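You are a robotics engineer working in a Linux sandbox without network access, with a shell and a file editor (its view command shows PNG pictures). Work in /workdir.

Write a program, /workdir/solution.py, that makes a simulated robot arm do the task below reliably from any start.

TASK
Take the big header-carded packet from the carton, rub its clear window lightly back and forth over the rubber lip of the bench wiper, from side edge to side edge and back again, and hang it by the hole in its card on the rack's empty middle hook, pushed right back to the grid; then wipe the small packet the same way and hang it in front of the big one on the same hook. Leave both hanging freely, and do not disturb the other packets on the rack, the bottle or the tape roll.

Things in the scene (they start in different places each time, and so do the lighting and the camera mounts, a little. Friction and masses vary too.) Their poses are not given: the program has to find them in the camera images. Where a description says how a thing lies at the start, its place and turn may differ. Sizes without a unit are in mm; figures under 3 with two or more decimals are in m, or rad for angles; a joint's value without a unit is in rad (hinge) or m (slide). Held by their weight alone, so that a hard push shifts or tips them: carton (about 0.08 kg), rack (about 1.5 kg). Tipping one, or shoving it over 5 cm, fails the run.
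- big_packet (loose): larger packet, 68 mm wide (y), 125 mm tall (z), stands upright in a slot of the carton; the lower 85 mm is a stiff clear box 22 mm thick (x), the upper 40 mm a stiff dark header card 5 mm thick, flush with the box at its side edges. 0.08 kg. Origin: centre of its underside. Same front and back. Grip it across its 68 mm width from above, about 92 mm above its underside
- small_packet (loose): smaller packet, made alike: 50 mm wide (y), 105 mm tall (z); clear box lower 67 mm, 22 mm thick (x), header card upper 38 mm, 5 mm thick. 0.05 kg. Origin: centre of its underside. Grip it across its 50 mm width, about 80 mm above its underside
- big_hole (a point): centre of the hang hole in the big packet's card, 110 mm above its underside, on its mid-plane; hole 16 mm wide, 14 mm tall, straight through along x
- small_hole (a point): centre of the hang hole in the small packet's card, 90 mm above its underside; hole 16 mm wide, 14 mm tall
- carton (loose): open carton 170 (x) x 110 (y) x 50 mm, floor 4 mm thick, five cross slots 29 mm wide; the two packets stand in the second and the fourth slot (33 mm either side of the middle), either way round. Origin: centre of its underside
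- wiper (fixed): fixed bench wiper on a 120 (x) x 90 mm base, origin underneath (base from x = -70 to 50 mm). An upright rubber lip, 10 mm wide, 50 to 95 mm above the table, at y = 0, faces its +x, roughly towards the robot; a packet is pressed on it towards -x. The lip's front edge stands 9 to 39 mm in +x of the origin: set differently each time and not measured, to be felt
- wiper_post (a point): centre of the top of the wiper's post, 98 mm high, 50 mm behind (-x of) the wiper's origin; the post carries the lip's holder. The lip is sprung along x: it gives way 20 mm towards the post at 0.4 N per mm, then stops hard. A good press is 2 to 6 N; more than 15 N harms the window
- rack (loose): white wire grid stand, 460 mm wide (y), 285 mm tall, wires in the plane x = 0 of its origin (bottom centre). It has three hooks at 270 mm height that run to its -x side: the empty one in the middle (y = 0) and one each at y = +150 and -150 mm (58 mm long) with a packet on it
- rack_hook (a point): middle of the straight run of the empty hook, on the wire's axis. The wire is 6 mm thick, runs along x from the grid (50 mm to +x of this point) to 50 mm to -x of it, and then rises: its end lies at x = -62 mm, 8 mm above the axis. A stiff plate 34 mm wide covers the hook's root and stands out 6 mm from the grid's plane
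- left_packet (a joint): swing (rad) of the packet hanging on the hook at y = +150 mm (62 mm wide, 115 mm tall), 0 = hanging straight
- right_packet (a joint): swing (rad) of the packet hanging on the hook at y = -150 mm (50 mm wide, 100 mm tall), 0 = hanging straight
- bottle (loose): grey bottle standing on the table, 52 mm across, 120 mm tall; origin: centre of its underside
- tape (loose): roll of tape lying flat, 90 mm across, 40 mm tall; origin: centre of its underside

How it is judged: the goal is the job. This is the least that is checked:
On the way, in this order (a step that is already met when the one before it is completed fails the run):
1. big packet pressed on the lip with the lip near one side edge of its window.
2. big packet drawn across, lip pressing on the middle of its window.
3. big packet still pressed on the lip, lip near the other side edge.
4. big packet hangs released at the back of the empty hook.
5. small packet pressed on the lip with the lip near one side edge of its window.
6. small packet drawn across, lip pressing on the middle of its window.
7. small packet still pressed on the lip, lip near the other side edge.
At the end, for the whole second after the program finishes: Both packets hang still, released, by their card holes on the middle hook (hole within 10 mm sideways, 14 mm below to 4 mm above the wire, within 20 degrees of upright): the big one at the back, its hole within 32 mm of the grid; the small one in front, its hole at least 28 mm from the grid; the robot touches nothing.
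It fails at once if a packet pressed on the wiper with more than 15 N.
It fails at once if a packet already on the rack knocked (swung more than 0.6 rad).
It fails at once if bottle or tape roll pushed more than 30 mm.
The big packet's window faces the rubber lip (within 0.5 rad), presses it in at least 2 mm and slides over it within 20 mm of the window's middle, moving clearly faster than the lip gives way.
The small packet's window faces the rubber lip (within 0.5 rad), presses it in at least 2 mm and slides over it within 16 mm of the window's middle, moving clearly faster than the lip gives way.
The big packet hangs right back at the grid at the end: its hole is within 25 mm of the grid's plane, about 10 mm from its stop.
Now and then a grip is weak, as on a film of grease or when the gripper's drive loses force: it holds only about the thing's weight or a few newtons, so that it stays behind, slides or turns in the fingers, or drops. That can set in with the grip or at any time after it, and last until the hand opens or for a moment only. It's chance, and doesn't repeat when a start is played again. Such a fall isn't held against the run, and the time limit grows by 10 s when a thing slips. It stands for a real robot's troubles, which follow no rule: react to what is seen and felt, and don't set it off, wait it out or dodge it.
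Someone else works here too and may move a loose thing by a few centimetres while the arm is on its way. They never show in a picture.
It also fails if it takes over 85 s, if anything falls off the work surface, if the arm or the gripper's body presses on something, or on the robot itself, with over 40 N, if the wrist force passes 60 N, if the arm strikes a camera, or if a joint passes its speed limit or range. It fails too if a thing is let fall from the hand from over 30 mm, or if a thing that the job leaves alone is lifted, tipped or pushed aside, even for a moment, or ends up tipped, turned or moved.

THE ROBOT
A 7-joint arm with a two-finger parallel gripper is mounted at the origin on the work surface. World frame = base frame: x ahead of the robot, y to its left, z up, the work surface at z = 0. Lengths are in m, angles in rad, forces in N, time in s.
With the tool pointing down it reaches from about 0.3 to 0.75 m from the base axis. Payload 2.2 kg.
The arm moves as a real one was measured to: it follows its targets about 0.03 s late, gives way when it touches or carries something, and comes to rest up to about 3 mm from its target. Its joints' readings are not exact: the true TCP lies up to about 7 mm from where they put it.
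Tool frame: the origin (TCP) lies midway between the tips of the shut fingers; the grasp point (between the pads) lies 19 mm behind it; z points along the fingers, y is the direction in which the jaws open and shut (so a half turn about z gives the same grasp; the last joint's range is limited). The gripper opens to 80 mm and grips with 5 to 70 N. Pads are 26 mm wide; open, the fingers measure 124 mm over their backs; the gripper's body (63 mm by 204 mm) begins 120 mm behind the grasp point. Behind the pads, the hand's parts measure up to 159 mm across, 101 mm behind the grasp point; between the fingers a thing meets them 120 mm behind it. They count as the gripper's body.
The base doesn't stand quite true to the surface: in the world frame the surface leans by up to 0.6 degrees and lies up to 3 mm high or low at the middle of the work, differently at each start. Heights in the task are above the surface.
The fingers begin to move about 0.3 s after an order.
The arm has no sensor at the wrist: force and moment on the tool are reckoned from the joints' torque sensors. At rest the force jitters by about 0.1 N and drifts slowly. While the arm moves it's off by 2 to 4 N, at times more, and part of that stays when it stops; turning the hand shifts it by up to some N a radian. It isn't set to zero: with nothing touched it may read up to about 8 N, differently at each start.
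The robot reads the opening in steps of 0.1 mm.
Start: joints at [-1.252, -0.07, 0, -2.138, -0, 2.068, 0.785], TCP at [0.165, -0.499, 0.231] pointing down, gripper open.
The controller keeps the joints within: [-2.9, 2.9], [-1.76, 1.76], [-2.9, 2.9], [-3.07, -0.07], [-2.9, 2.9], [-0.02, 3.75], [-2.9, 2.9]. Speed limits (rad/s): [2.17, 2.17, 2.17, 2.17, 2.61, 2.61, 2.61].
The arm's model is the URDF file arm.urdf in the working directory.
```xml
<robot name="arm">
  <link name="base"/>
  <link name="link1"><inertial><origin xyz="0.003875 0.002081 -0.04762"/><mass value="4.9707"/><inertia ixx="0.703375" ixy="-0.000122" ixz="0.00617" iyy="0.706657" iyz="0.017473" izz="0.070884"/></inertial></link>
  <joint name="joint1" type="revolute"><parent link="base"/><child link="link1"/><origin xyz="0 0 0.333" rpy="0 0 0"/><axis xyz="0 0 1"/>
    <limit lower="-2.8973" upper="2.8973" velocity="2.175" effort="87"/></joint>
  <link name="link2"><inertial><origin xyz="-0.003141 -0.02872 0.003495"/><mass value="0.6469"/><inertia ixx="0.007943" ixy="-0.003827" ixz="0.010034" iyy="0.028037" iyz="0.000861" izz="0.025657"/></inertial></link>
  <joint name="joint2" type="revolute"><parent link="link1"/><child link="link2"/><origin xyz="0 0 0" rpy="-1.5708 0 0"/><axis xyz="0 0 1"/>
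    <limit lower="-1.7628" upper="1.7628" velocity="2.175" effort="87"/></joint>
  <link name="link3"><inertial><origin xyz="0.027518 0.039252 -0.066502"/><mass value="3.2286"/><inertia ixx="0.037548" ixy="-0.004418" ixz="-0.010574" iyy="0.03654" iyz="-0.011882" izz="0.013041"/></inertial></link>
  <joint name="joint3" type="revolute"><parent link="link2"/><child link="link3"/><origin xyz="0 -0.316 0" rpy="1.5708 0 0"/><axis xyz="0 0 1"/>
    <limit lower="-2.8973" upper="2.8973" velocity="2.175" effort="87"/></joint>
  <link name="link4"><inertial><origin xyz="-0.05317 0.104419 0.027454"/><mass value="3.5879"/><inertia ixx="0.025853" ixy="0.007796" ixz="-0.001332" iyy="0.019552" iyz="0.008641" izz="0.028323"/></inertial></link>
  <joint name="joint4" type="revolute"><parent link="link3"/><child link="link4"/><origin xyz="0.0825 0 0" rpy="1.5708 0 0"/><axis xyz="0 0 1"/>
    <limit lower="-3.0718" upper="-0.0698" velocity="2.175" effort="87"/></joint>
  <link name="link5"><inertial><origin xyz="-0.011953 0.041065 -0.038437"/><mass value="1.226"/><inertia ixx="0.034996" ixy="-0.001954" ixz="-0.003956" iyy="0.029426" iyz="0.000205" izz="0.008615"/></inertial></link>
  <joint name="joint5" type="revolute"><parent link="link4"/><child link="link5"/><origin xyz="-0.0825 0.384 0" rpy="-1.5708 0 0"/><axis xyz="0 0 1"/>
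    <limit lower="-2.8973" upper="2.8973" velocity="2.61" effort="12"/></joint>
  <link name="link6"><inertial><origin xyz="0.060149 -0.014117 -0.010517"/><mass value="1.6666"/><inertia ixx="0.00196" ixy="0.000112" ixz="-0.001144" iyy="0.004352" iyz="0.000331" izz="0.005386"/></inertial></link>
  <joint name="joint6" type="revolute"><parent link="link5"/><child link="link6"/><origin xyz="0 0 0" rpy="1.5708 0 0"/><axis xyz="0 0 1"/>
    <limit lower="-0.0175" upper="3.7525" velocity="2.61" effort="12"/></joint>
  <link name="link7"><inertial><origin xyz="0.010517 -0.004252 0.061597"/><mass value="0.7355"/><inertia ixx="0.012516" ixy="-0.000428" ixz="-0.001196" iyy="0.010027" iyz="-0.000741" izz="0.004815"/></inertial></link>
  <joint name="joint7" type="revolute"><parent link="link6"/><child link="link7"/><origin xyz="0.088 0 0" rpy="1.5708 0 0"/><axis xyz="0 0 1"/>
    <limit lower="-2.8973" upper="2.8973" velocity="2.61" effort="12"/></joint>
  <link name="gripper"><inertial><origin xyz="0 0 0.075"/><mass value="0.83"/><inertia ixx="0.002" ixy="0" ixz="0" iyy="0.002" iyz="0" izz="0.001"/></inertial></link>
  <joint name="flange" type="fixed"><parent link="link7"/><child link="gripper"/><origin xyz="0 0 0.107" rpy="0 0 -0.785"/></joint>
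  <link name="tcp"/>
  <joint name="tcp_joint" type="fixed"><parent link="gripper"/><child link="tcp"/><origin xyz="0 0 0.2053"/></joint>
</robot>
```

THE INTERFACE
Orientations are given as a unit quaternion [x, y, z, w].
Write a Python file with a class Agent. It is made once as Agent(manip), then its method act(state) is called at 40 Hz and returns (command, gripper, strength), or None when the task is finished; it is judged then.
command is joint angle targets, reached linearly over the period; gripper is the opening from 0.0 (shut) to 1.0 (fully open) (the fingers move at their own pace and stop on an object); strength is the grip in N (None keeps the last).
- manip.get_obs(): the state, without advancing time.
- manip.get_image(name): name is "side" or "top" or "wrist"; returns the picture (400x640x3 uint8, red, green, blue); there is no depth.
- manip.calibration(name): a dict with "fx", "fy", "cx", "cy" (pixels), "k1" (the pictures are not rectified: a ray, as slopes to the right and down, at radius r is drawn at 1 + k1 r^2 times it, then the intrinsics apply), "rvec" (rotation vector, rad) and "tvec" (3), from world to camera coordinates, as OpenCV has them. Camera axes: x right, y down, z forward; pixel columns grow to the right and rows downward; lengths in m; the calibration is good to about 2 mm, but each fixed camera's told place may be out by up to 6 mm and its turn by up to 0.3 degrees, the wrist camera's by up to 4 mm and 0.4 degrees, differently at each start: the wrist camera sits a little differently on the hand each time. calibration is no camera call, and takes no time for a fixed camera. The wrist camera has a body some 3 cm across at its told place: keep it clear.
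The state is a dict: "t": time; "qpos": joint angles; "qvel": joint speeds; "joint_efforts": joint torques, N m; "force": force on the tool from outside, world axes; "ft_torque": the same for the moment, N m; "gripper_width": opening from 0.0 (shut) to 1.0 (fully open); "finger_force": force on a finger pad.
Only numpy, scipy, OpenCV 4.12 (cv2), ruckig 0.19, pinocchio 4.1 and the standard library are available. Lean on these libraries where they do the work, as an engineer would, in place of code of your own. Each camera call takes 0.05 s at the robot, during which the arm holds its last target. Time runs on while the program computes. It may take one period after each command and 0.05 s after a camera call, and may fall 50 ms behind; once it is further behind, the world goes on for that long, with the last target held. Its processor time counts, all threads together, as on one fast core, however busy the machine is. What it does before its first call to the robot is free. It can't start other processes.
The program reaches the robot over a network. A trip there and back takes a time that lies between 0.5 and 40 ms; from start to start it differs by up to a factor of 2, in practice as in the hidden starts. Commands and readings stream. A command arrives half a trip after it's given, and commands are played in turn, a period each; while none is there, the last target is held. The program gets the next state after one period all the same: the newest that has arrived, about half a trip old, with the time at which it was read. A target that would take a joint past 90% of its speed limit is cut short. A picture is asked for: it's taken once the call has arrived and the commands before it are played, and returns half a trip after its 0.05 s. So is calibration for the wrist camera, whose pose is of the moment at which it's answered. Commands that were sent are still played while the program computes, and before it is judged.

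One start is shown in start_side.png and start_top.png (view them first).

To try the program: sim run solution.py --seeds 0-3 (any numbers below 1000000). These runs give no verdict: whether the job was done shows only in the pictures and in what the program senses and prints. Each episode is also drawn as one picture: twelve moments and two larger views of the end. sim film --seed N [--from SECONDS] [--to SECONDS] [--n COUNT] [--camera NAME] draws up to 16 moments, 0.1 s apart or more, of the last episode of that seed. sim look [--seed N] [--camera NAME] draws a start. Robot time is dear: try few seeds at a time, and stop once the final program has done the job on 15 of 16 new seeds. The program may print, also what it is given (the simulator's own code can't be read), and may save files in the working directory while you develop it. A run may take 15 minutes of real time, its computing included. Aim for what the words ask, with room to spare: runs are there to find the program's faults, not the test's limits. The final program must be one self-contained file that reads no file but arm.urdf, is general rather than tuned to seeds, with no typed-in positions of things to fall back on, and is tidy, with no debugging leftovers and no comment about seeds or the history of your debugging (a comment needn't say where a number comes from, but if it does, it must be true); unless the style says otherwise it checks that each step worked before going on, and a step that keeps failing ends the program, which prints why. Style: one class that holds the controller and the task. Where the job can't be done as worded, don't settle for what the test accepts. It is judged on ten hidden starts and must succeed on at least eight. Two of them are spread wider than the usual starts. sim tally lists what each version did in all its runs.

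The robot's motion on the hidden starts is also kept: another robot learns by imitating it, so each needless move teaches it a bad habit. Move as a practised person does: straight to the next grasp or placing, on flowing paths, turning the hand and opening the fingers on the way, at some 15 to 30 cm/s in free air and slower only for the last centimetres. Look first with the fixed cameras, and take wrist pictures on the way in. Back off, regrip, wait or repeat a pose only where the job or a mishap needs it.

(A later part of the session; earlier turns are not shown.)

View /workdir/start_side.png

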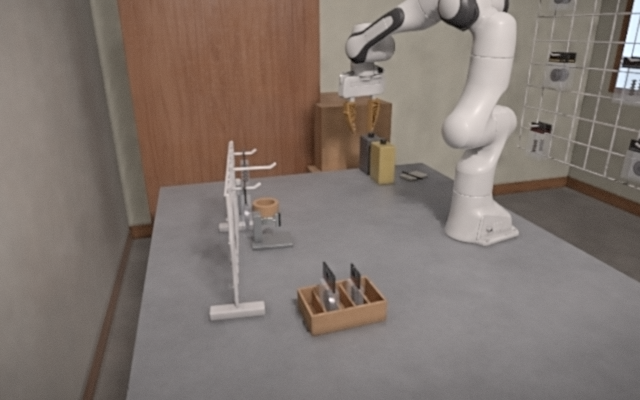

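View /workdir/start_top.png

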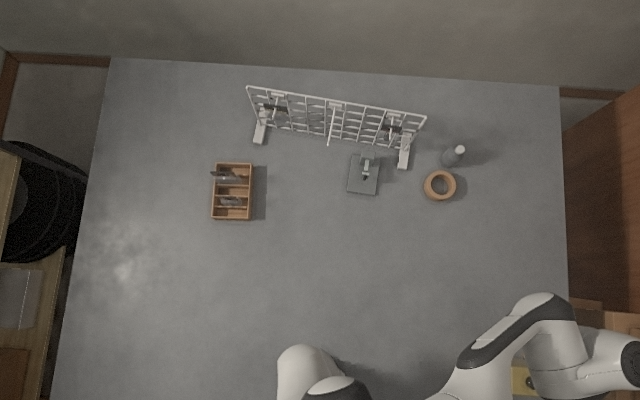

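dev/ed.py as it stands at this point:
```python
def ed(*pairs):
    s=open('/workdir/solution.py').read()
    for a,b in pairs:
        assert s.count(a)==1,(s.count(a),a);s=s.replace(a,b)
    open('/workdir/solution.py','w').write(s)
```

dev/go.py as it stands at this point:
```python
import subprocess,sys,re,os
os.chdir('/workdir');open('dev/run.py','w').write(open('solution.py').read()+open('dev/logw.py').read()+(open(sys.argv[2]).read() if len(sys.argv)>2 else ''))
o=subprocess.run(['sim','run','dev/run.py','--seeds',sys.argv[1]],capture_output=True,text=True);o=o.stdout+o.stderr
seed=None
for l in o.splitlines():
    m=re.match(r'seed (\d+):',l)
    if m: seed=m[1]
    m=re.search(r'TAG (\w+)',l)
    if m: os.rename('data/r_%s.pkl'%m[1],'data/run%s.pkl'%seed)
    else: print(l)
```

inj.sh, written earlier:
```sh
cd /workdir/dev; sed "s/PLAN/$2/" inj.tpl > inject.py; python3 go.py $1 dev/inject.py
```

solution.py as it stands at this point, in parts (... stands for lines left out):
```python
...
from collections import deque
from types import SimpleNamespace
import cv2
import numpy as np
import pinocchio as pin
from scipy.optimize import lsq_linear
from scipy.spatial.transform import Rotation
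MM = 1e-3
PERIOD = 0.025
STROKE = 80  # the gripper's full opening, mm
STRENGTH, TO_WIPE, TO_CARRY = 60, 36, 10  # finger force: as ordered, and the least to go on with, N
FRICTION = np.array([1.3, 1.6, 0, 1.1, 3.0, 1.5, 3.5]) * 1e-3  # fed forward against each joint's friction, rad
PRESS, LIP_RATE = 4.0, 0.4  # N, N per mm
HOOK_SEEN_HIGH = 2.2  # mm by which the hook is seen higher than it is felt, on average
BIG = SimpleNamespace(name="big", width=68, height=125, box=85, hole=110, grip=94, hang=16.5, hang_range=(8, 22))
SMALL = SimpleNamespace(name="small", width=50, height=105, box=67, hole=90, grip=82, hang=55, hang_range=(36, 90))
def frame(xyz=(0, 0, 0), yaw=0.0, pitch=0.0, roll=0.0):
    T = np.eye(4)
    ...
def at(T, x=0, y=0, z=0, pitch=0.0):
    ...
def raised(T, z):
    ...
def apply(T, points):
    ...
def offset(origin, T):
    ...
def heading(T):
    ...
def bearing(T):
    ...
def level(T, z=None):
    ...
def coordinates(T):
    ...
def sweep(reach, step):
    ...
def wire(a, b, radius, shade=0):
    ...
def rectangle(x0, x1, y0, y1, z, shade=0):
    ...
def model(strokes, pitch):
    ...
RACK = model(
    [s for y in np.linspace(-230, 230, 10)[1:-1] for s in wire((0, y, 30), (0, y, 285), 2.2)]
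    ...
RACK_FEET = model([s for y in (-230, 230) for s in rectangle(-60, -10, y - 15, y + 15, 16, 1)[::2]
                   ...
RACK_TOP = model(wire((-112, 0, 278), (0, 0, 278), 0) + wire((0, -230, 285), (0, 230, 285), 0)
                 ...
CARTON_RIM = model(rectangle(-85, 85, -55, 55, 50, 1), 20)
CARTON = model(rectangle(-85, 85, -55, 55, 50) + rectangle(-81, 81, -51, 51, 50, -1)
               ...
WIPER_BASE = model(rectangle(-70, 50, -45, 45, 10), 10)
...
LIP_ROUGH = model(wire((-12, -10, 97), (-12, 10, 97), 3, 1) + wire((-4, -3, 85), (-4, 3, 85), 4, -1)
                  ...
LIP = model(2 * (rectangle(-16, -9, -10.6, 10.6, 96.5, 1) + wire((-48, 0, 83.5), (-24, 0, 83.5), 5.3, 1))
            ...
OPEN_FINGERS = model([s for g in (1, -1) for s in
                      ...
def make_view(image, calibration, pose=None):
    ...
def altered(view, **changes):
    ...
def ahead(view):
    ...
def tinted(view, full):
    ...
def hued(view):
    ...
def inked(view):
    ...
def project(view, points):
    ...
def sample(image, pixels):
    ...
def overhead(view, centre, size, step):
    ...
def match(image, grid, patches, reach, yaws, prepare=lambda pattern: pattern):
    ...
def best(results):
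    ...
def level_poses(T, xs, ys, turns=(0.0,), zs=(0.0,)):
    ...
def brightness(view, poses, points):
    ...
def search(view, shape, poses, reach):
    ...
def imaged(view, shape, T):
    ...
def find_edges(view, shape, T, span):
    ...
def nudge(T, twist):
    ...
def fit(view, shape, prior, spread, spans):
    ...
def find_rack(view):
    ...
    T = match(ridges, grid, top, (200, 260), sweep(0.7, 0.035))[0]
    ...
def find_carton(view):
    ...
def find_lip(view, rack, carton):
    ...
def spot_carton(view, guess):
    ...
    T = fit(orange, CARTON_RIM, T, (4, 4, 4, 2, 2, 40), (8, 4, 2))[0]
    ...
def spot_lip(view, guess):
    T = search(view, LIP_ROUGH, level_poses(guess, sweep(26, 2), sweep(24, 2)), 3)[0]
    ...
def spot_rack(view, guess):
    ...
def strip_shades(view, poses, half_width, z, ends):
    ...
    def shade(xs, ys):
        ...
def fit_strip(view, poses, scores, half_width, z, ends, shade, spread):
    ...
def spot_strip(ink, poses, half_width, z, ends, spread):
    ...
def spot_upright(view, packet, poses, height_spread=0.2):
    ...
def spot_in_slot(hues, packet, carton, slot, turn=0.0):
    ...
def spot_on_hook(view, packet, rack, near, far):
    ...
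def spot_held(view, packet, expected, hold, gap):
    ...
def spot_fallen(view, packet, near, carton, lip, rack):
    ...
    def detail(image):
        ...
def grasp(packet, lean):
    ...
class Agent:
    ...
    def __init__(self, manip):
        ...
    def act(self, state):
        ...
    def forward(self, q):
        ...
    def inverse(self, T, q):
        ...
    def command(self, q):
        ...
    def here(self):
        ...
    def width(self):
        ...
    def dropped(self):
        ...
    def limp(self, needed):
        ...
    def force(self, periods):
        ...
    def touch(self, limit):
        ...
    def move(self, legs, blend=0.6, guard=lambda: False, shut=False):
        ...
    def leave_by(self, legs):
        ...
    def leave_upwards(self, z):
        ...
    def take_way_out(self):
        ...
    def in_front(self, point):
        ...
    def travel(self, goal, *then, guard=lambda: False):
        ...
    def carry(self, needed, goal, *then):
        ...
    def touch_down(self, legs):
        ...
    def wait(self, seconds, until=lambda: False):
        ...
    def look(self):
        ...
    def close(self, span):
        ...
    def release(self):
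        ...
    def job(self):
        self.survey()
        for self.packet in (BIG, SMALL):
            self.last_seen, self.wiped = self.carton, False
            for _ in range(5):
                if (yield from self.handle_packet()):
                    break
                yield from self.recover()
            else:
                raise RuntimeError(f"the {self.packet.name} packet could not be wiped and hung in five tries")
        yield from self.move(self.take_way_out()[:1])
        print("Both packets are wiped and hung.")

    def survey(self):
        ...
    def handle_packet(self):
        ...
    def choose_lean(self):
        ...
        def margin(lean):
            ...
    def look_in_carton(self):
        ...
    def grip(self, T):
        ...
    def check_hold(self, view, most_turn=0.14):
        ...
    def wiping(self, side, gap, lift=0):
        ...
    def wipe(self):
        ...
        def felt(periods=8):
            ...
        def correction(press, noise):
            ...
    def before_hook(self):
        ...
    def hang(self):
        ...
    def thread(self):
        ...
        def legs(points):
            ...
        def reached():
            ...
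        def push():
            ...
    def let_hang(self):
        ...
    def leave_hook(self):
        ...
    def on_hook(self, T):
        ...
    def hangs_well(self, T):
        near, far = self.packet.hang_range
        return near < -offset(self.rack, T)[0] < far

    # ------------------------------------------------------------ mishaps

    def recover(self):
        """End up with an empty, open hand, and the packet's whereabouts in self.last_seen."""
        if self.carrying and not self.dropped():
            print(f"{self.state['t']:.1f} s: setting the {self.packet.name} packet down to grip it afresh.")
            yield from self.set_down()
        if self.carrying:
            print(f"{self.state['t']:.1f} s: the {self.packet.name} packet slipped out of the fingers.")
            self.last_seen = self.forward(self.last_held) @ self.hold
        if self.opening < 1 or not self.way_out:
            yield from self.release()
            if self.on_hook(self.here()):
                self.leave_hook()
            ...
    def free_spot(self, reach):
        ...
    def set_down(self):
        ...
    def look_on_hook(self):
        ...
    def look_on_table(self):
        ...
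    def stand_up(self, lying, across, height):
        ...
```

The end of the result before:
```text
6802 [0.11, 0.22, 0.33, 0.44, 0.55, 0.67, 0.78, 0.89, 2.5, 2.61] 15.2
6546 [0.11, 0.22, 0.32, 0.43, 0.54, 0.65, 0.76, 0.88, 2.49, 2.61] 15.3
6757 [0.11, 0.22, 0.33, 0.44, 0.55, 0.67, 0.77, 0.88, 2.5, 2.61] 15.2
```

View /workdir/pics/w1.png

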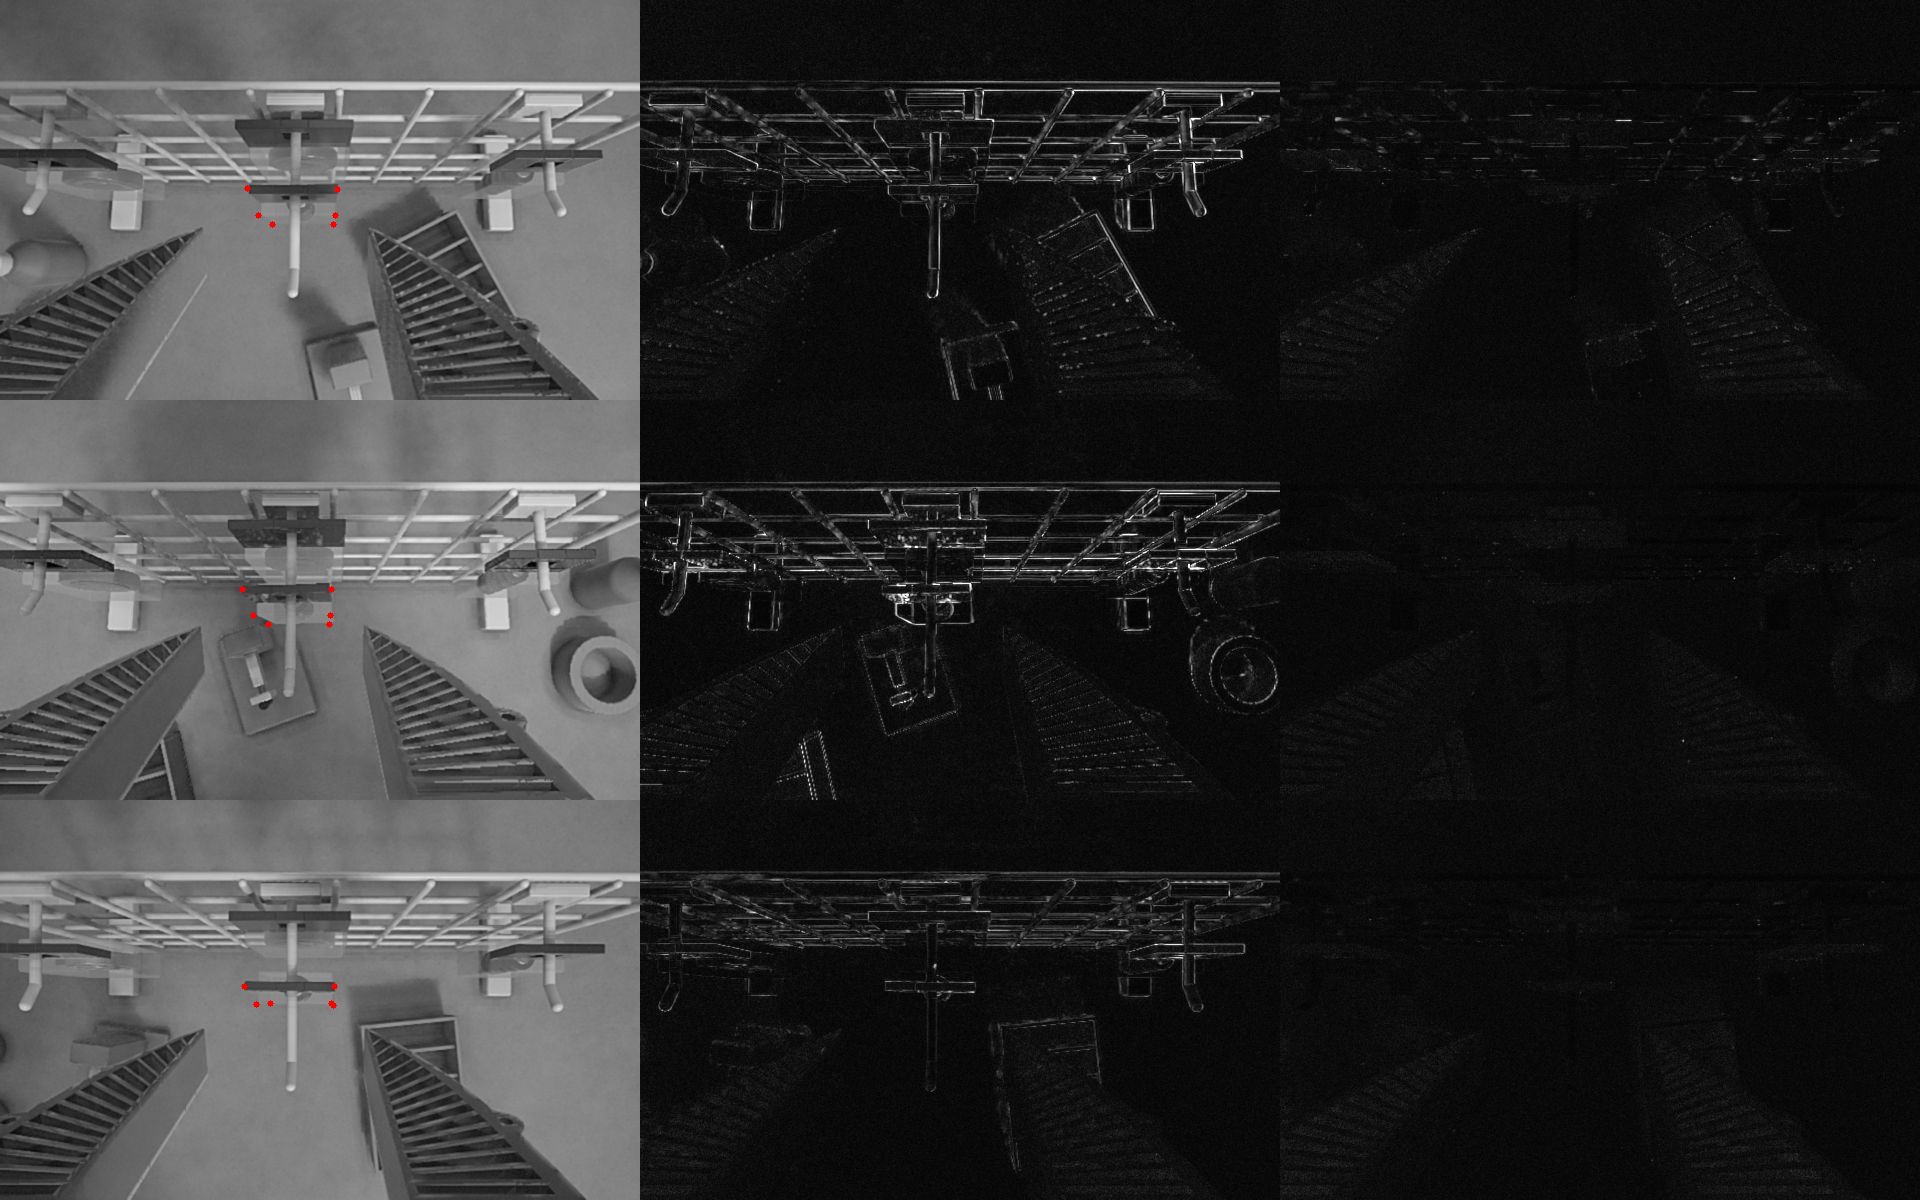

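```bash
cd /workdir && cat > dev/w2.py <<'E'
import pickle,sys,glob,numpy as np,cv2
sys.path.insert(0,'.')
from solution import *
np.set_printoptions(precision=2,suppress=True,linewidth=200)
for f in sorted(glob.glob('data/watch_*.pkl')):
    rec,last,rack=pickle.load(open(f,'rb'))
    g=np.array([r[1] for r in rec],np.float32)
    v=SimpleNamespace(pose=rec[0][2],focal=rec[0][3],centre=rec[0][4],k1=rec[0][5])
    pts=np.array([(x,y,z) for x in(-13,13) for y in(-28,28) for z in(-23,-90)])*MM
    x,y,w,h=cv2.boundingRect(project(v,apply(last,pts)).astype(np.int32))
    print(f,x,y,w,h)
    for b in range(7):
        out=[];sh=[]
        for i in range(8*b,8*b+7):
            A,B=(a[y:y+h,x:x+w] for a in g[i:i+2])
            out.append(np.percentile(np.abs(A-B),95))
            (dx,dy),_=cv2.phaseCorrelate(g[i][60:230].copy(),g[i+1][60:230].copy());sh.append(np.hypot(dx,dy))
        print('%.1f'%rec[8*b][0],np.array(out),np.array(sh))
E
python3 dev/w2.py
```

```text
data/watch_6546.pkl 249 179 87 48
0.1 [18.   17.   20.   13.   21.   13.25 18.25] [0.01 0.05 0.03 0.09 0.11 0.25 0.19]
2.5 [4. 3. 3. 3. 3. 3. 3.] [0.01 0.02 0.02 0.02 0.05 0.01 0.01]
4.9 [3. 3. 3. 3. 3. 3. 3.] [0.02 0.02 0.02 0.01 0.01 0.02 0.01]
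7.3 [3. 3. 3. 3. 3. 3. 3.] [0.   0.01 0.01 0.01 0.01 0.01 0.  ]
9.7 [3. 3. 4. 3. 3. 3. 3.] [0.01 0.02 0.02 0.01 0.01 0.02 0.01]
12.1 [3. 3. 3. 3. 3. 3. 3.] [0.01 0.01 0.02 0.02 0.01 0.02 0.02]
14.5 [3. 3. 3. 3. 3. 3. 3.] [0.02 0.03 0.   0.01 0.   0.01 0.01]
data/watch_6757.pkl 251 167 88 42
0.1 [4. 3. 3. 3. 3. 7. 6.] [0.23 0.03 0.03 0.05 0.03 0.11 0.15]
2.5 [3. 3. 3. 3. 3. 3. 3.] [0.01 0.02 0.   0.02 0.02 0.01 0.01]
4.9 [3. 3. 3. 3. 3. 3. 3.] [0.   0.03 0.02 0.04 0.02 0.02 0.02]
7.3 [3. 3. 3. 3. 3. 3. 3.] [0.01 0.01 0.   0.01 0.01 0.01 0.01]
9.7 [3. 3. 3. 3. 3. 3. 3.] [0.01 0.02 0.01 0.01 0.01 0.01 0.01]
12.1 [3. 3. 3. 3. 3. 3. 3.] [0.01 0.02 0.01 0.01 0.02 0.   0.03]
14.4 [3. 3. 3. 3. 3. 3. 3.] [0.01 0.01 0.01 0.02 0.02 0.02 0.01]
data/watch_6802.pkl 253 179 88 48
0.1 [5. 3. 4. 5. 5. 7. 6.] [0.14 0.04 0.1  0.2  0.19 0.28 0.18]
2.5 [3. 3. 3. 3. 3. 3. 3.] [0.01 0.02 0.   0.01 0.02 0.02 0.01]
4.9 [3. 3. 3. 3. 3. 3. 3.] [0.01 0.01 0.02 0.01 0.03 0.01 0.01]
7.3 [3. 3. 3. 3. 3. 3. 3.] [0.01 0.   0.01 0.01 0.01 0.01 0.  ]
9.7 [3. 3. 3. 3. 3. 3. 3.] [0.01 0.02 0.02 0.01 0.   0.02 0.02]
12.1 [3. 3. 3. 3. 3. 3. 3.] [0.01 0.01 0.   0.01 0.   0.01 0.02]
14.4 [3. 3. 3. 3. 3. 3. 3.] [0.01 0.02 0.02 0.02 0.   0.01 0.02]
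```

```bash
cd /workdir/dev && cp ../solution.py v28.py && python3 - <<'E'
from ed import ed
ed(('''        print("Both packets are wiped and hung.")
''','''        if not self.comes_to_rest():
            raise RuntimeError("both packets are wiped and hung, but the front one has not stopped swaying")
        print("Both packets are wiped and hung.")
'''),
('''        return near < -offset(self.rack, T)[0] < far
''','''        return near < -offset(self.rack, T)[0] < far

    def comes_to_rest(self):
        """Watch the packet just hung until its picture changes little more than the camera's noise."""
        levels = np.array([self.packet.height, self.packet.box, 0]) - self.packet.hole
        points = level_poses(self.last_seen, sweep(13, 1), sweep(self.packet.width / 2 + 2, 1), zs=levels)[:, :3]
        pose, recent, deadline = self.forward(self.q) @ self.mount, deque(maxlen=4), self.state["t"] + 6
        while self.manip.get_obs()["t"] < deadline:
            view = make_view(self.manip.get_image("wrist"), self.lens, pose)
            recent.append(view.grey)
            change = np.ptp(recent, axis=0)
            if np.percentile(sample(change, project(view, points)), 95) < 3 * np.median(change[::4, ::4]):
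                if len(recent) == recent.maxlen:
                    return True
        return False
'''))
E
cat > watch2.py <<'E'

def _c(self):
        levels = np.array([self.packet.height, self.packet.box, 0]) - self.packet.hole
        points = level_poses(self.last_seen, sweep(13, 1), sweep(self.packet.width / 2 + 2, 1), zs=levels)[:, :3]
        pose, recent, deadline = self.forward(self.q) @ self.mount, deque(maxlen=4), self.state["t"] + 3
        out=[]
        while self.manip.get_obs()["t"] < deadline:
            view = make_view(self.manip.get_image("wrist"), self.lens, pose)
            recent.append(view.grey)
            change = np.ptp(recent, axis=0)
            if len(recent)==4: out.append(np.percentile(sample(change, project(view, points)), 95) / np.median(change[::4, ::4]))
        print(np.median(change).round(2), ' '.join('%.1f'%o for o in out))
        return True
Agent.comes_to_rest=_c
E
cd ..; (cat solution.py dev/watch2.py) > dev/runw.py; sim run dev/runw.py --seeds 206-209
```

```text
seed 206: ran (35.88 s, 0.19 s of it while the program computed)
  peaks (forces smoothed over 0.04 s; joint_speed as a share of its limit): {'wrist_N': 6.18, 'joint_speed': 0.57}; upsets: ['rack was moved 22 mm at 10.0 s']
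  printed:
    1.89 10.9 10.4 9.1 10.2 10.0 9.6 8.8 10.7 9.2 6.3 8.1 9.3 9.5 6.7 8.4 9.1 8.0 5.9 6.7 6.4 6.9 7.2 6.7 2.7 2.9 2.9 2.5 2.3 2.1 2.2 2.2 2.2 2.2 2.1 2.1 2.1 2.1 2.1 2.1 2.0 2.1 2.0 2.1 2.0 2.0 2.0 2.0 2.0 2.0
    Both packets are wiped and hung.
seed 207: ran (35.03 s, 0.23 s of it while the program computed)
  peaks (forces smoothed over 0.04 s; joint_speed as a share of its limit): {'wrist_N': 5.45, 'joint_speed': 0.44}; upsets: ['rack was moved 16 mm at 3.1 s']
  printed:
    1.85 2.3 2.2 2.2 2.2 2.1 2.1 2.0 2.1 2.1 2.1 2.1 2.1 2.0 2.1 2.1 2.1 2.1 2.1 2.1 2.0 2.1 2.1 2.1 2.1 2.1 2.1 2.1 2.1 2.1 2.1 2.1 2.1 2.0 2.0 2.0 2.1 2.0 2.0 2.0 2.0 2.0 2.0 2.1 2.1 2.1 2.1 2.0 2.0 2.0 2.0
    Both packets are wiped and hung.
seed 208: ran (39.67 s, 0.41 s of it while the program computed)
  peaks (forces smoothed over 0.04 s; joint_speed as a share of its limit): {'wrist_N': 4.96, 'joint_speed': 0.55}
  printed:
    4.6 s: setting the big packet down to grip it afresh.
    1.91 2.4 2.1 1.9 1.9 2.0 2.0 2.0 1.9 1.9 1.9 1.9 1.8 1.9 1.8 1.9 1.9 1.9 1.9 1.9 1.9 1.9 1.9 1.9 1.9 1.9 1.9 1.9 1.9 1.9 1.9 1.8 1.8 1.8 1.8 1.9 1.9 1.9 1.9 1.8 1.9 1.9 1.9 1.9 1.9 1.9 2.0 2.0 1.9 1.9 1.9 1.9 1.8
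    Both packets are wiped and hung.
seed 209: ran (36.53 s, 0.24 s of it while the program computed)
  peaks (forces smoothed over 0.04 s; joint_speed as a share of its limit): {'wrist_N': 6.93, 'joint_speed': 0.56}
  printed:
    1.86 3.0 2.6 2.9 3.1 2.7 2.2 2.1 2.2 2.2 2.1 2.0 1.9 1.9 1.9 1.9 1.9 1.9 1.9 1.9 2.0 1.9 1.9 1.9 1.9 1.9 1.9 1.9 1.9 1.9 1.9 1.9 1.9 2.0 1.9 1.9 1.9 1.9 1.8 1.9 1.9 1.9 1.9 1.9 1.9 1.9 1.9 1.9 1.9 1.9 2.0
    Both packets are wiped and hung.
seed 206 drawn, picture: /workdir/pics/film_140_206.png
seed 207 drawn, picture: /workdir/pics/film_140_207.png
seed 208 drawn, picture: /workdir/pics/film_140_208.png
seed 209 drawn, picture: /workdir/pics/film_140_209.png
4 run
```

```bash
cd /workdir/dev && python3 - <<'E'
from ed import ed
ed(('''            if np.percentile(sample(change, project(view, points)), 95) < 3 * np.median(change[::4, ::4]):
                if len(recent) == recent.maxlen:
                    return True
''','''            sway, noise = np.percentile(sample(change, project(view, points)), 95), np.median(change[::4, ::4])
            if len(recent) == recent.maxlen and sway < 3 * noise:
                return True
'''))
E
cd ..; md5sum solution.py; sim run solution.py --seeds 216-219; sim run solution.py --seeds 220-223
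```

```text
6b4085acad91ed95b142715257b5dc59  solution.py
seed 216: ran (32.75 s, 0.2 s of it while the program computed)
  peaks (forces smoothed over 0.04 s; joint_speed as a share of its limit): {'wrist_N': 5.12, 'joint_speed': 0.43}; upsets: ['rack was moved 17 mm at 5.9 s']
  printed:
    Both packets are wiped and hung.
seed 217: ran (34.54 s, 0.23 s of it while the program computed)
  peaks (forces smoothed over 0.04 s; joint_speed as a share of its limit): {'wrist_N': 4.79, 'joint_speed': 0.43}
  printed:
    Both packets are wiped and hung.
seed 218: ran (33.39 s, 0.3 s of it while the program computed)
  peaks (forces smoothed over 0.04 s; joint_speed as a share of its limit): {'wrist_N': 5.24, 'joint_speed': 0.41}; upsets: ['rack was moved 30 mm at 6.4 s']
  printed:
    Both packets are wiped and hung.
seed 219: ran (36.62 s, 0.28 s of it while the program computed)
  peaks (forces smoothed over 0.04 s; joint_speed as a share of its limit): {'wrist_N': 5.17, 'joint_speed': 0.41}; upsets: ['rack was moved 19 mm at 11.9 s']
  printed:
    4.1 s: setting the big packet down to grip it afresh.
    Both packets are wiped and hung.
seed 216 drawn, picture: /workdir/pics/film_144_216.png
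seed 217 drawn, picture: /workdir/pics/film_144_217.png
seed 218 drawn, picture: /workdir/pics/film_144_218.png
seed 219 drawn, picture: /workdir/pics/film_144_219.png
4 run
seed 220: ran (32.95 s, 0.26 s of it while the program computed)
  peaks (forces smoothed over 0.04 s; joint_speed as a share of its limit): {'wrist_N': 5.44, 'joint_speed': 0.39}
  printed:
    Both packets are wiped and hung.
seed 221: ran (22.02 s, 0.54 s of it while the program computed)
  peaks (forces smoothed over 0.04 s; joint_speed as a share of its limit): {'wrist_N': 13.43, 'joint_speed': 0.76}; upsets: ['rack was moved 17 mm at 7.5 s']
  printed:
    12.2 s: setting the big packet down to grip it afresh.
    Stopped: the arm cannot reach where it has to go.
seed 222: ran (34.7 s, 0.22 s of it while the program computed)
  peaks (forces smoothed over 0.04 s; joint_speed as a share of its limit): {'wrist_N': 5.72, 'joint_speed': 0.52}; upsets: ['rack was moved 31 mm at 8.1 s']
  printed:
    Both packets are wiped and hung.
seed 223: ran (38.76 s, 0.41 s of it while the program computed)
  peaks (forces smoothed over 0.04 s; joint_speed as a share of its limit): {'wrist_N': 5.26, 'joint_speed': 0.47}; upsets: ['rack was moved 23 mm at 13.9 s']
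  printed:
    20.1 s: setting the small packet down to grip it afresh.
    Both packets are wiped and hung.
seed 220 drawn, picture: /workdir/pics/film_148_220.png
seed 221 drawn, picture: /workdir/pics/film_148_221.png
seed 222 drawn, picture: /workdir/pics/film_148_222.png
seed 223 drawn, picture: /workdir/pics/film_148_223.png
4 run
```

```bash
cd /workdir; sim film --seed 221 --from 7 --to 22 --n 16; sim film --seed 221 --from 7 --to 22 --n 16 --camera wrist;  sim film --seed 221 --from 7 --to 22 --n 16 --camera top
```

View /workdir/pics/film_148_221.png

```text
picture: /workdir/pics/part_21_221.png
picture: /workdir/pics/part_22_221.png
picture: /workdir/pics/part_23_221.png
```

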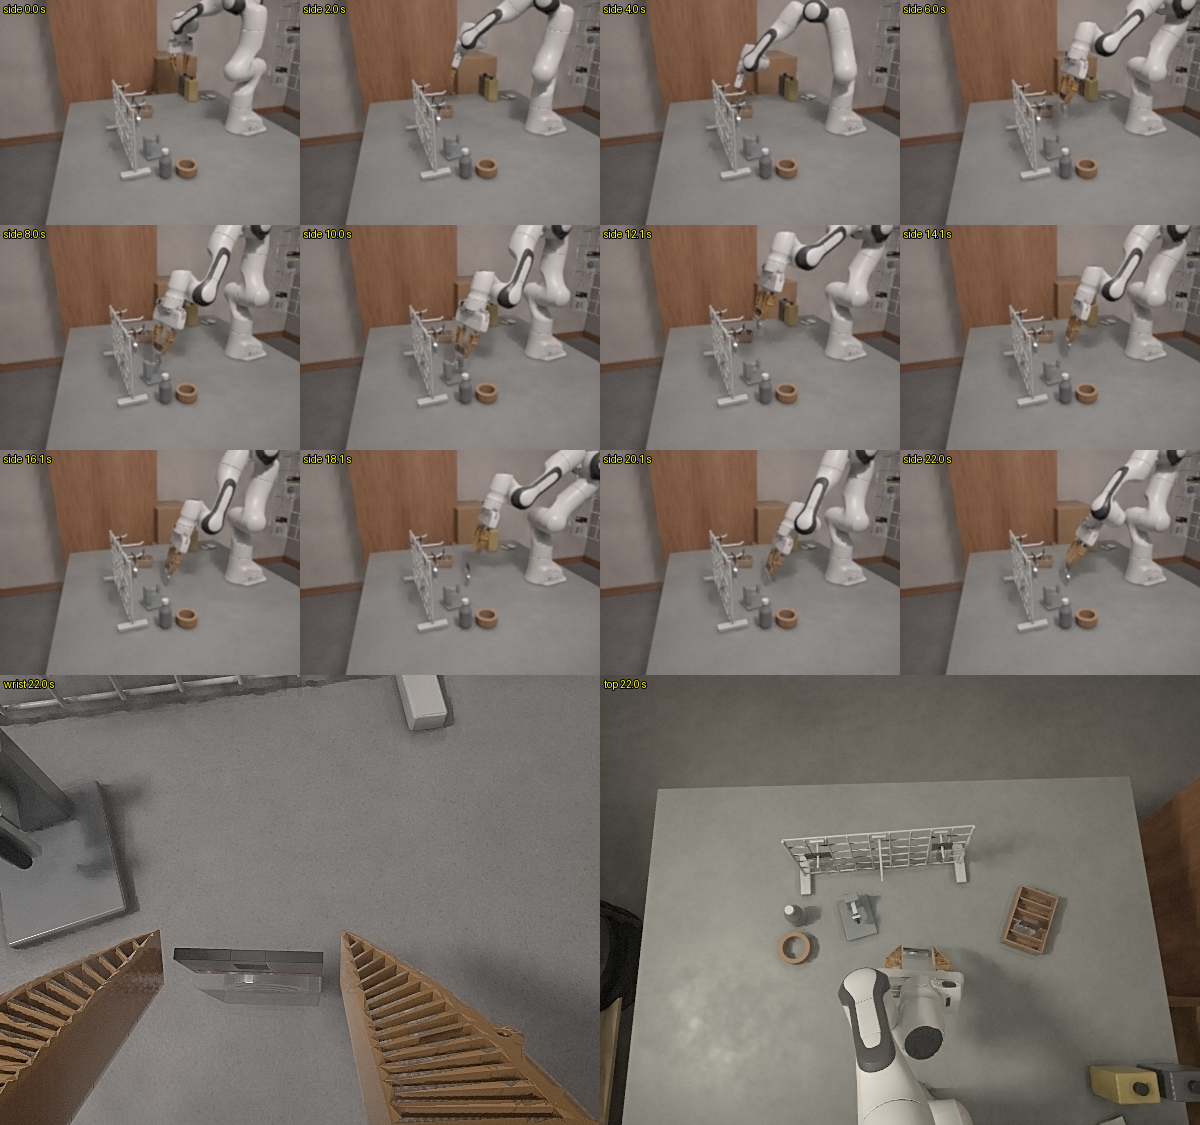

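View /workdir/pics/part_22_221.png

```bash
cd /workdir; sim film --seed 221 --from 18.4 --to 22 --n 16 --camera wrist; sim film --seed 221 --from 18.4 --to 22 --n 16 --camera side
```

View /workdir/pics/part_24_221.png

View /workdir/pics/part_25_221.png

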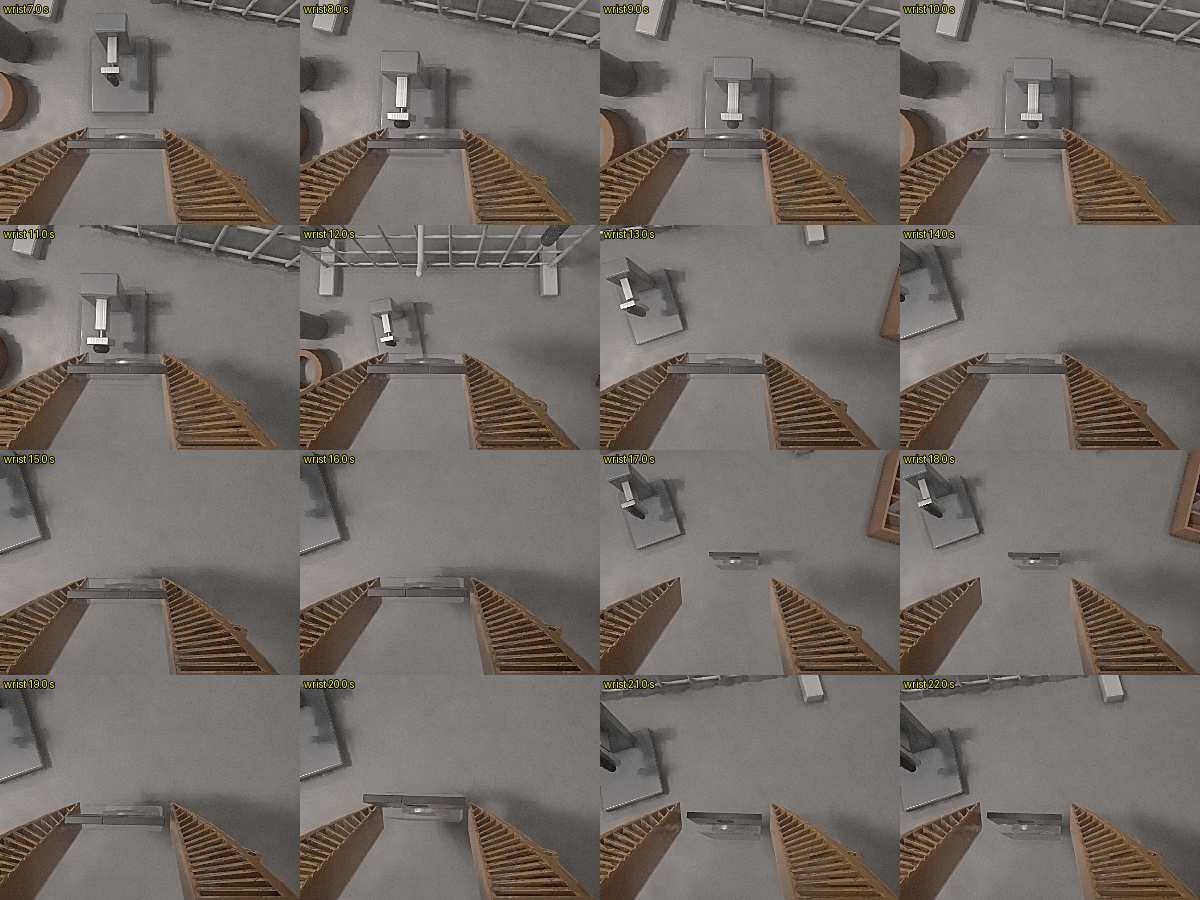

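```text
picture: /workdir/pics/part_24_221.png
picture: /workdir/pics/part_25_221.png
```

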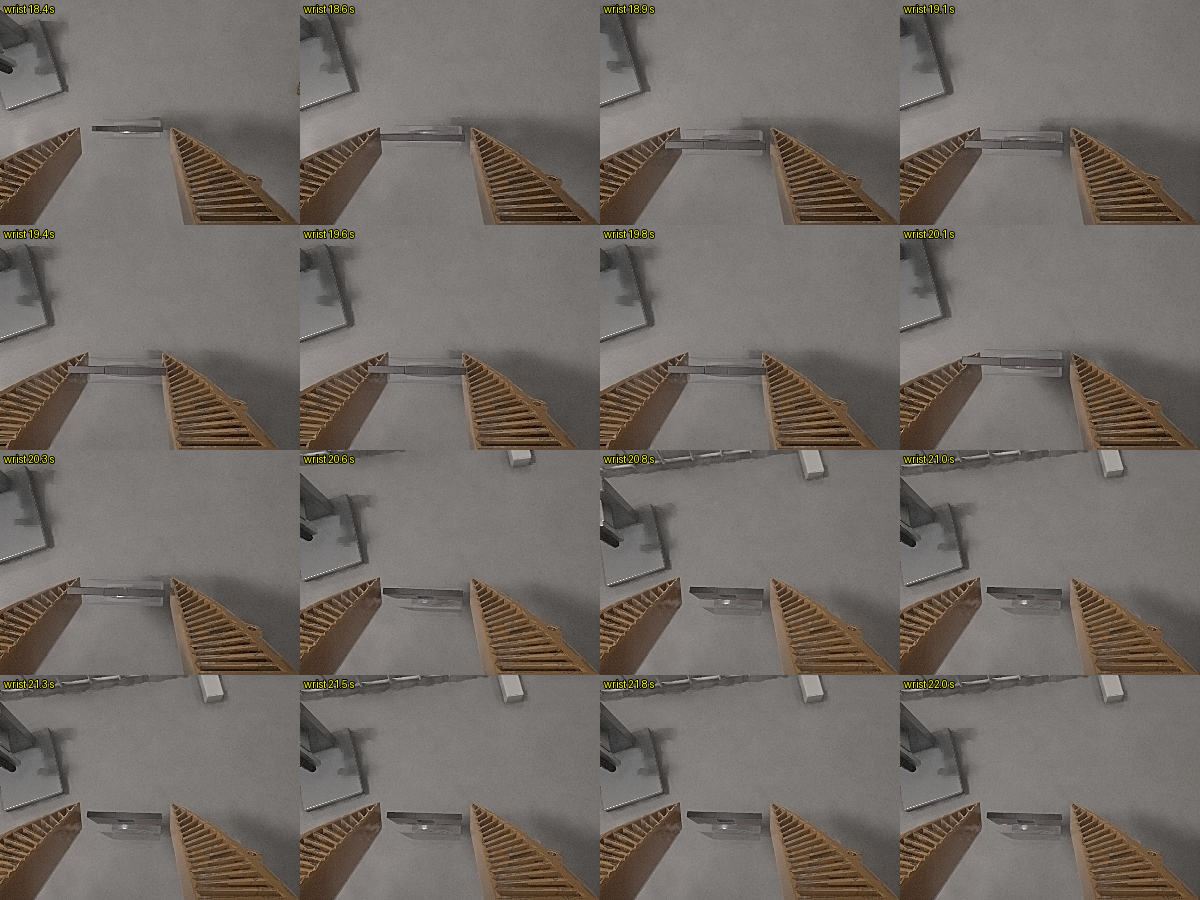

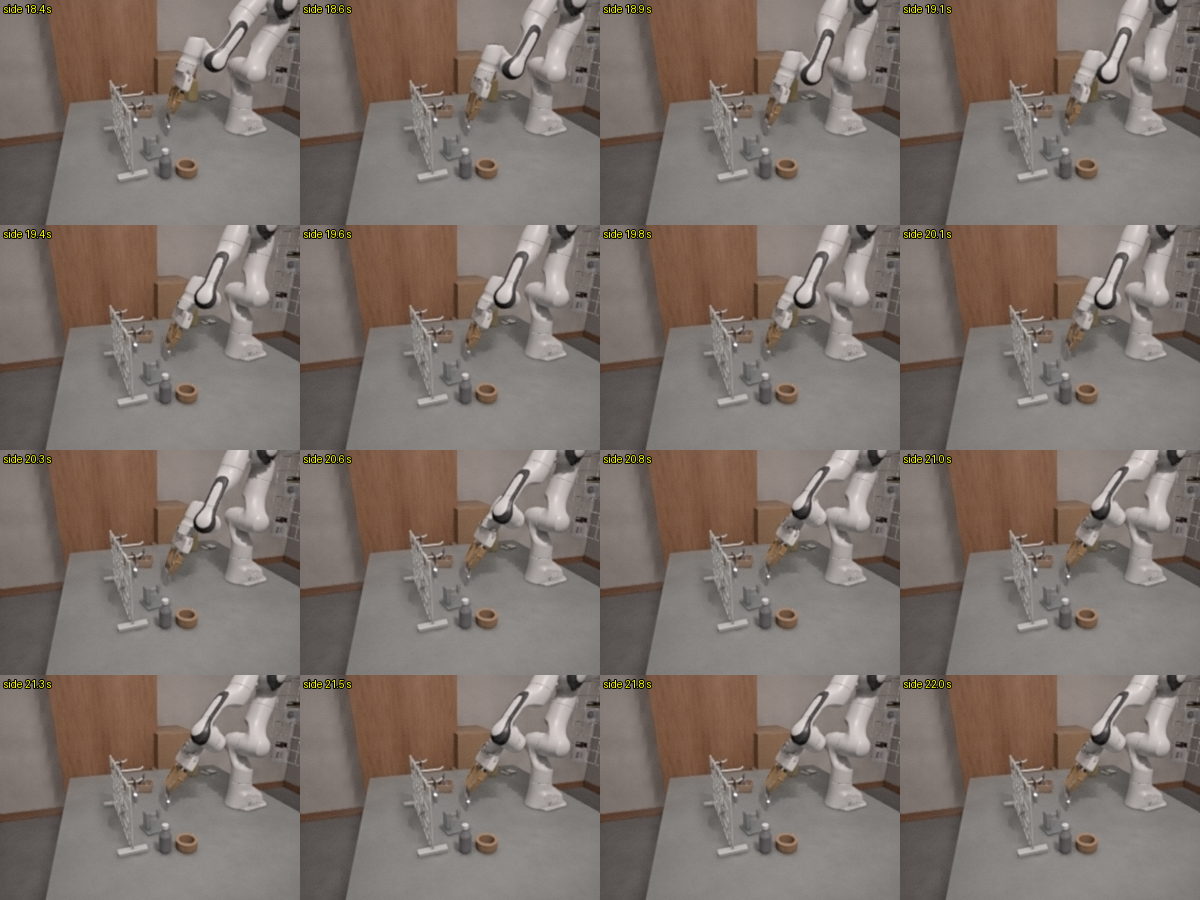

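```bash
cd /workdir; python3 dev/go.py 221; cat dev/t16.py; cat dev/inj.sh dev/inj.tpl
```

```text
seed 221: ran (62.58 s, 1.23 s of it while the program computed)
  peaks (forces smoothed over 0.04 s; joint_speed as a share of its limit): {'wrist_N': 10.66, 'joint_speed': 0.62}; upsets: ['rack was moved 17 mm at 7.5 s']
  printed:
    12.2 s: setting the big packet down to grip it afresh.
    21.4 s: setting the big packet down to grip it afresh.
    44.7 s: setting the small packet down to grip it afresh.
    Both packets are wiped and hung.
    
    big lean 0.34 | 2.0 carton [ 9.2 -2.9 0.4] 0.74 | 2.0 in_slot [ 460. -356.  94.] 0.41 | 2.0 in_slot [ 523. -375. 114.] 0.60 | 2.0 in_slot [ 526. -385.  94.] 0.11 | 2.0 in_slot [ 523. -375. 114.] 0.60 | 7.0 lip [-6.1 8.2 -0.3] 0.83 | 7.0 held [ 0.1 -0.9 -0.3] 0.12 | wipe True 2.5 N depth 11.0 | 12.2 rack [21.8 4.1 -4. ] 0.69 | 12.2 held [0.5 0.6 4. ] 0.07 | 13.9 held [0.4 0.7 3.9] 0.15 | 
    big lean 0.41 | 17.4 upright [401. -40. 110.] 0.44 | 17.4 fallen [401. -40. 110.] 10.97 | 21.4 lip [-0.  0. -0.2] 0.83 | 21.4 held [-0.2 0.3 -5. ] 0.06 | wipe False -0.2 N depth -50.0 | 23.2 held [ 0.1 0.5 -2.5] 0.07 | 
    big lean 0.41 | 26.7 upright [401. -40. 110.] 0.46 | 26.7 fallen [401. -40. 110.] 10.16 | 30.7 lip [ 0.1 -0.2 -0.1] 0.83 | 30.7 held [ 0.4 -1. -5.8] 0.28 | wipe True 3.0 N depth 11.0 | 35.8 rack [21.8 4.2 -4.6] 0.68 | 35.8 held [-0. -1.2 -6.1] 0.24 | 36.5 rack [-0.8 -0.2 0.8] 0.67 | 36.5 held [ 0. -1.2 -5.7] 0.24 | thread True [-0.9 0.7 1.5] | 39.2 held [ 0.2 -0.7 -0.2] 0.24 | 39.8 on_hook [-16.4  1. 263.8] 0.36 | 
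    small lean 0.26 | 42.8 carton [-0.3 -0.7 -0.1] 0.80 | 42.8 in_slot [ 461. -355.  94.] 0.48 | wipe False 0.0 N depth -132.6 | 
    small lean 0.26 | 47.1 carton [0.3 0.2 0.4] 0.79 | 47.1 in_slot [ 459. -355.  95.] 0.40 | 52.1 lip [-0.1 0.2 0. ] 0.78 | 52.1 held [0.9 0.9 5.7] 0.44 | wipe True 2.1 N depth 13.4 | 57.0 rack [ 0.6 -0.4 -0.3] 0.64 | 57.0 held [-1.  0.8 -0.6] 0.53 | thread True [ 1.3 -0.2 -1.3] | 59.4 held [-1.  0.7 -0.5] 0.76 | 60.0 on_hook [-55.1  0.6 263.8] 0.91
    weak [44.6]
seed 221 drawn, picture: /workdir/pics/film_149_221.png
1 run
from off import *
import solution as S,ld,os
os.chdir('/workdir')
S.spot_carton=lambda v,g:(g,1);S.spot_lip=lambda v,g:(g,1);S.spot_rack=lambda v,g:(g,1);S.hued=lambda v:v;S.ahead=lambda v:v
S.spot_in_slot=lambda v,pk,c,slot,t=0:(at(c,33*slot,0,4+pk.hole),1+(slot*SL*(1 if pk is SMALL else -1)>0))
S.spot_on_hook=lambda v,pk,r,a,b:(at(r,-pk.hang,0,266),1)
class A(Agent):
    def look(s):
        yield from s.wait(.1)
    def check_hold(s,v,**k): return True
    def choose_lean(s):
        r=super().choose_lean();s.leans.append(r);return r
    def inverse(s,T,q):
        r=super().inverse(T,q);s.worst=max(s.worst,np.abs(s.forward(r)-T)[:3,3].max());return r
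    def force(s,n):
        return np.zeros(3) if s.hold is None else s.lip[:3,0]*4*(np.linalg.norm(offset(s.lip,s.here())[:2]*(1,.1))<6 and s.here()[2,3]<.17)
def boxd(P,c,h): return np.linalg.norm(np.maximum(np.abs(P-np.array(c)*MM)-np.array(h)*MM,0),axis=1).min()*1e3
HK=model(wire((-112,0,278),(-100,0,270),0)+wire((-100,0,270),(0,0,270),0),4).at
OT=model(wire((0,-230,285),(0,230,285),0)+[s for y in (-150,150) for s in wire((-70,y,278),(0,y,270),0)+rectangle(-60,-10,y-31,y+31,170)+rectangle(-60,-10,y-31,y+31,230)]+[s for y in (-230,230) for s in wire((0,y,0),(0,y,285),0)],8).at
WP=model(rectangle(-105,-60,-20,20,98)+wire((-60,0,97),(-8,0,97),0),8).at
def clr(a):
    T=a.forward(a.q);I=np.linalg.inv(T);h=a.here();o=offset(a.rack,h);athook=abs(o[1])<12 and o[2]>250
    P=apply(I@a.rack,OT if athook else np.vstack([HK,OT]));ALL=apply(I@a.rack,np.vstack([HK,OT]))
    pk=a.packet;H=np.linalg.inv(a.hold);W=apply(I@a.lip,WP);Cn=apply(I@a.carton,model(rectangle(-85,85,-55,55,50)+rectangle(-33,33,-30,30,109),8).at)
    pb=lambda P:boxd(apply(H,P),(0,0,pk.height/2-pk.hole),(11,pk.width/2,pk.height/2)) if a.carrying else 99
    ol=offset(a.lip,h)
    return [boxd(ALL,(0,0,-190),(32,102,51)),np.linalg.norm(ALL-a.mount[:3,3],axis=1).min()*1e3,99 if athook else boxd(P,(0,0,-70),(14,62,70)),99 if athook else pb(P),99 if ol[0]<30 and abs(ol[1])<35 and ol[2]<150 else pb(W),boxd(W,(0,0,-70),(14,62,70))]
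rows=[]
for k,d in enumerate(ld.D):
  SL=(-1,1)[k%2]
  class M:
    def get_image(s,n): return d[n]
    def calibration(s,n): return d[n+'_cal']
  a=A(M());a.leans=[];a.worst=0;st=dict(d['st']);Q=[];C=[]
  if len(sys.argv)>1:
    sv=a.survey
    def s2():
        sv();rs=np.random.RandomState(k);f=float(sys.argv[1])
        for n in ('carton','lip','rack'): setattr(a,n,frame((-f*MM,0,0))@getattr(a,n))
    a.survey=s2
  while 1:
    r=a.act(st)
    if r is None: break
    st['qpos']=a.q;Q.append(a.q);C.append(clr(a));st['gripper_width']=1 if a.opening else (a.packet.width-3)/80;st['finger_force']=0 if a.opening else 60
  Q=np.array(Q);print(k,len(Q)/40,a.leans,'ik %.1f'%(a.worst*1e3),'q4 %.2f q6 %.2f q7 %.2f %.2f'%(Q[:,3].min(),Q[:,5].max(),Q[:,6].min(),Q[:,6].max()),'body cam fing pk pkW fW',np.min(C,0).round(),'v %.2f'%(np.abs(np.diff(Q,axis=0)).max()*40),'j%d t%.1f'%(np.abs(np.diff(Q,axis=0)).max(0).argmax()+1,np.abs(np.diff(Q,axis=0)).max(1).argmax()/40),'acc %.0f'%(np.abs(np.diff(Q,2,axis=0)).max()*1600))
cd /workdir/dev; sed "s/PLAN/$2/" inj.tpl > inject.py; python3 go.py $1 dev/inject.py

_A2 = Agent
class Agent(_A2):
    phase = None; t0 = None; done = False
    def wipe(s):
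        s.phase = ('wipe', s.packet.name, s.state['t']); return (yield from super().wipe())
    def hang(s):
        s.phase = ('hang', s.packet.name, s.state['t']); return (yield from super().hang())
    def thread(s):
        s.phase = ('thread', s.packet.name, s.state['t']); return (yield from super().thread())
    def act(s, st):
        r = super().act(st)
        if r is None: return r
        q, g, f = r
        if not hasattr(s, 'plan'): s.plan = PLAN
        if s.plan and s.t0 is None and s.phase and s.phase[:2] == s.plan[0][:2] and st['t'] >= s.phase[2] + s.plan[0][2]: s.t0 = st['t']; print('inject', s.plan[0], round(st['t'], 1))
        if s.t0 is not None:
            kind = s.plan[0][3]
            if kind in ('weak', 'slide'): f = 5
            if kind == 'slide' and 0.2 < st['t'] - s.t0 < 0.4: g = 1.0
            if kind == 'open' and st['t'] < s.t0 + 0.9: g = 1.0
            if kind == 'drop' and st['t'] < s.t0 + 0.15: g = 1.0
            if s.opening == 1: s.t0 = None; s.plan = s.plan[1:]
        return q, g, f
```

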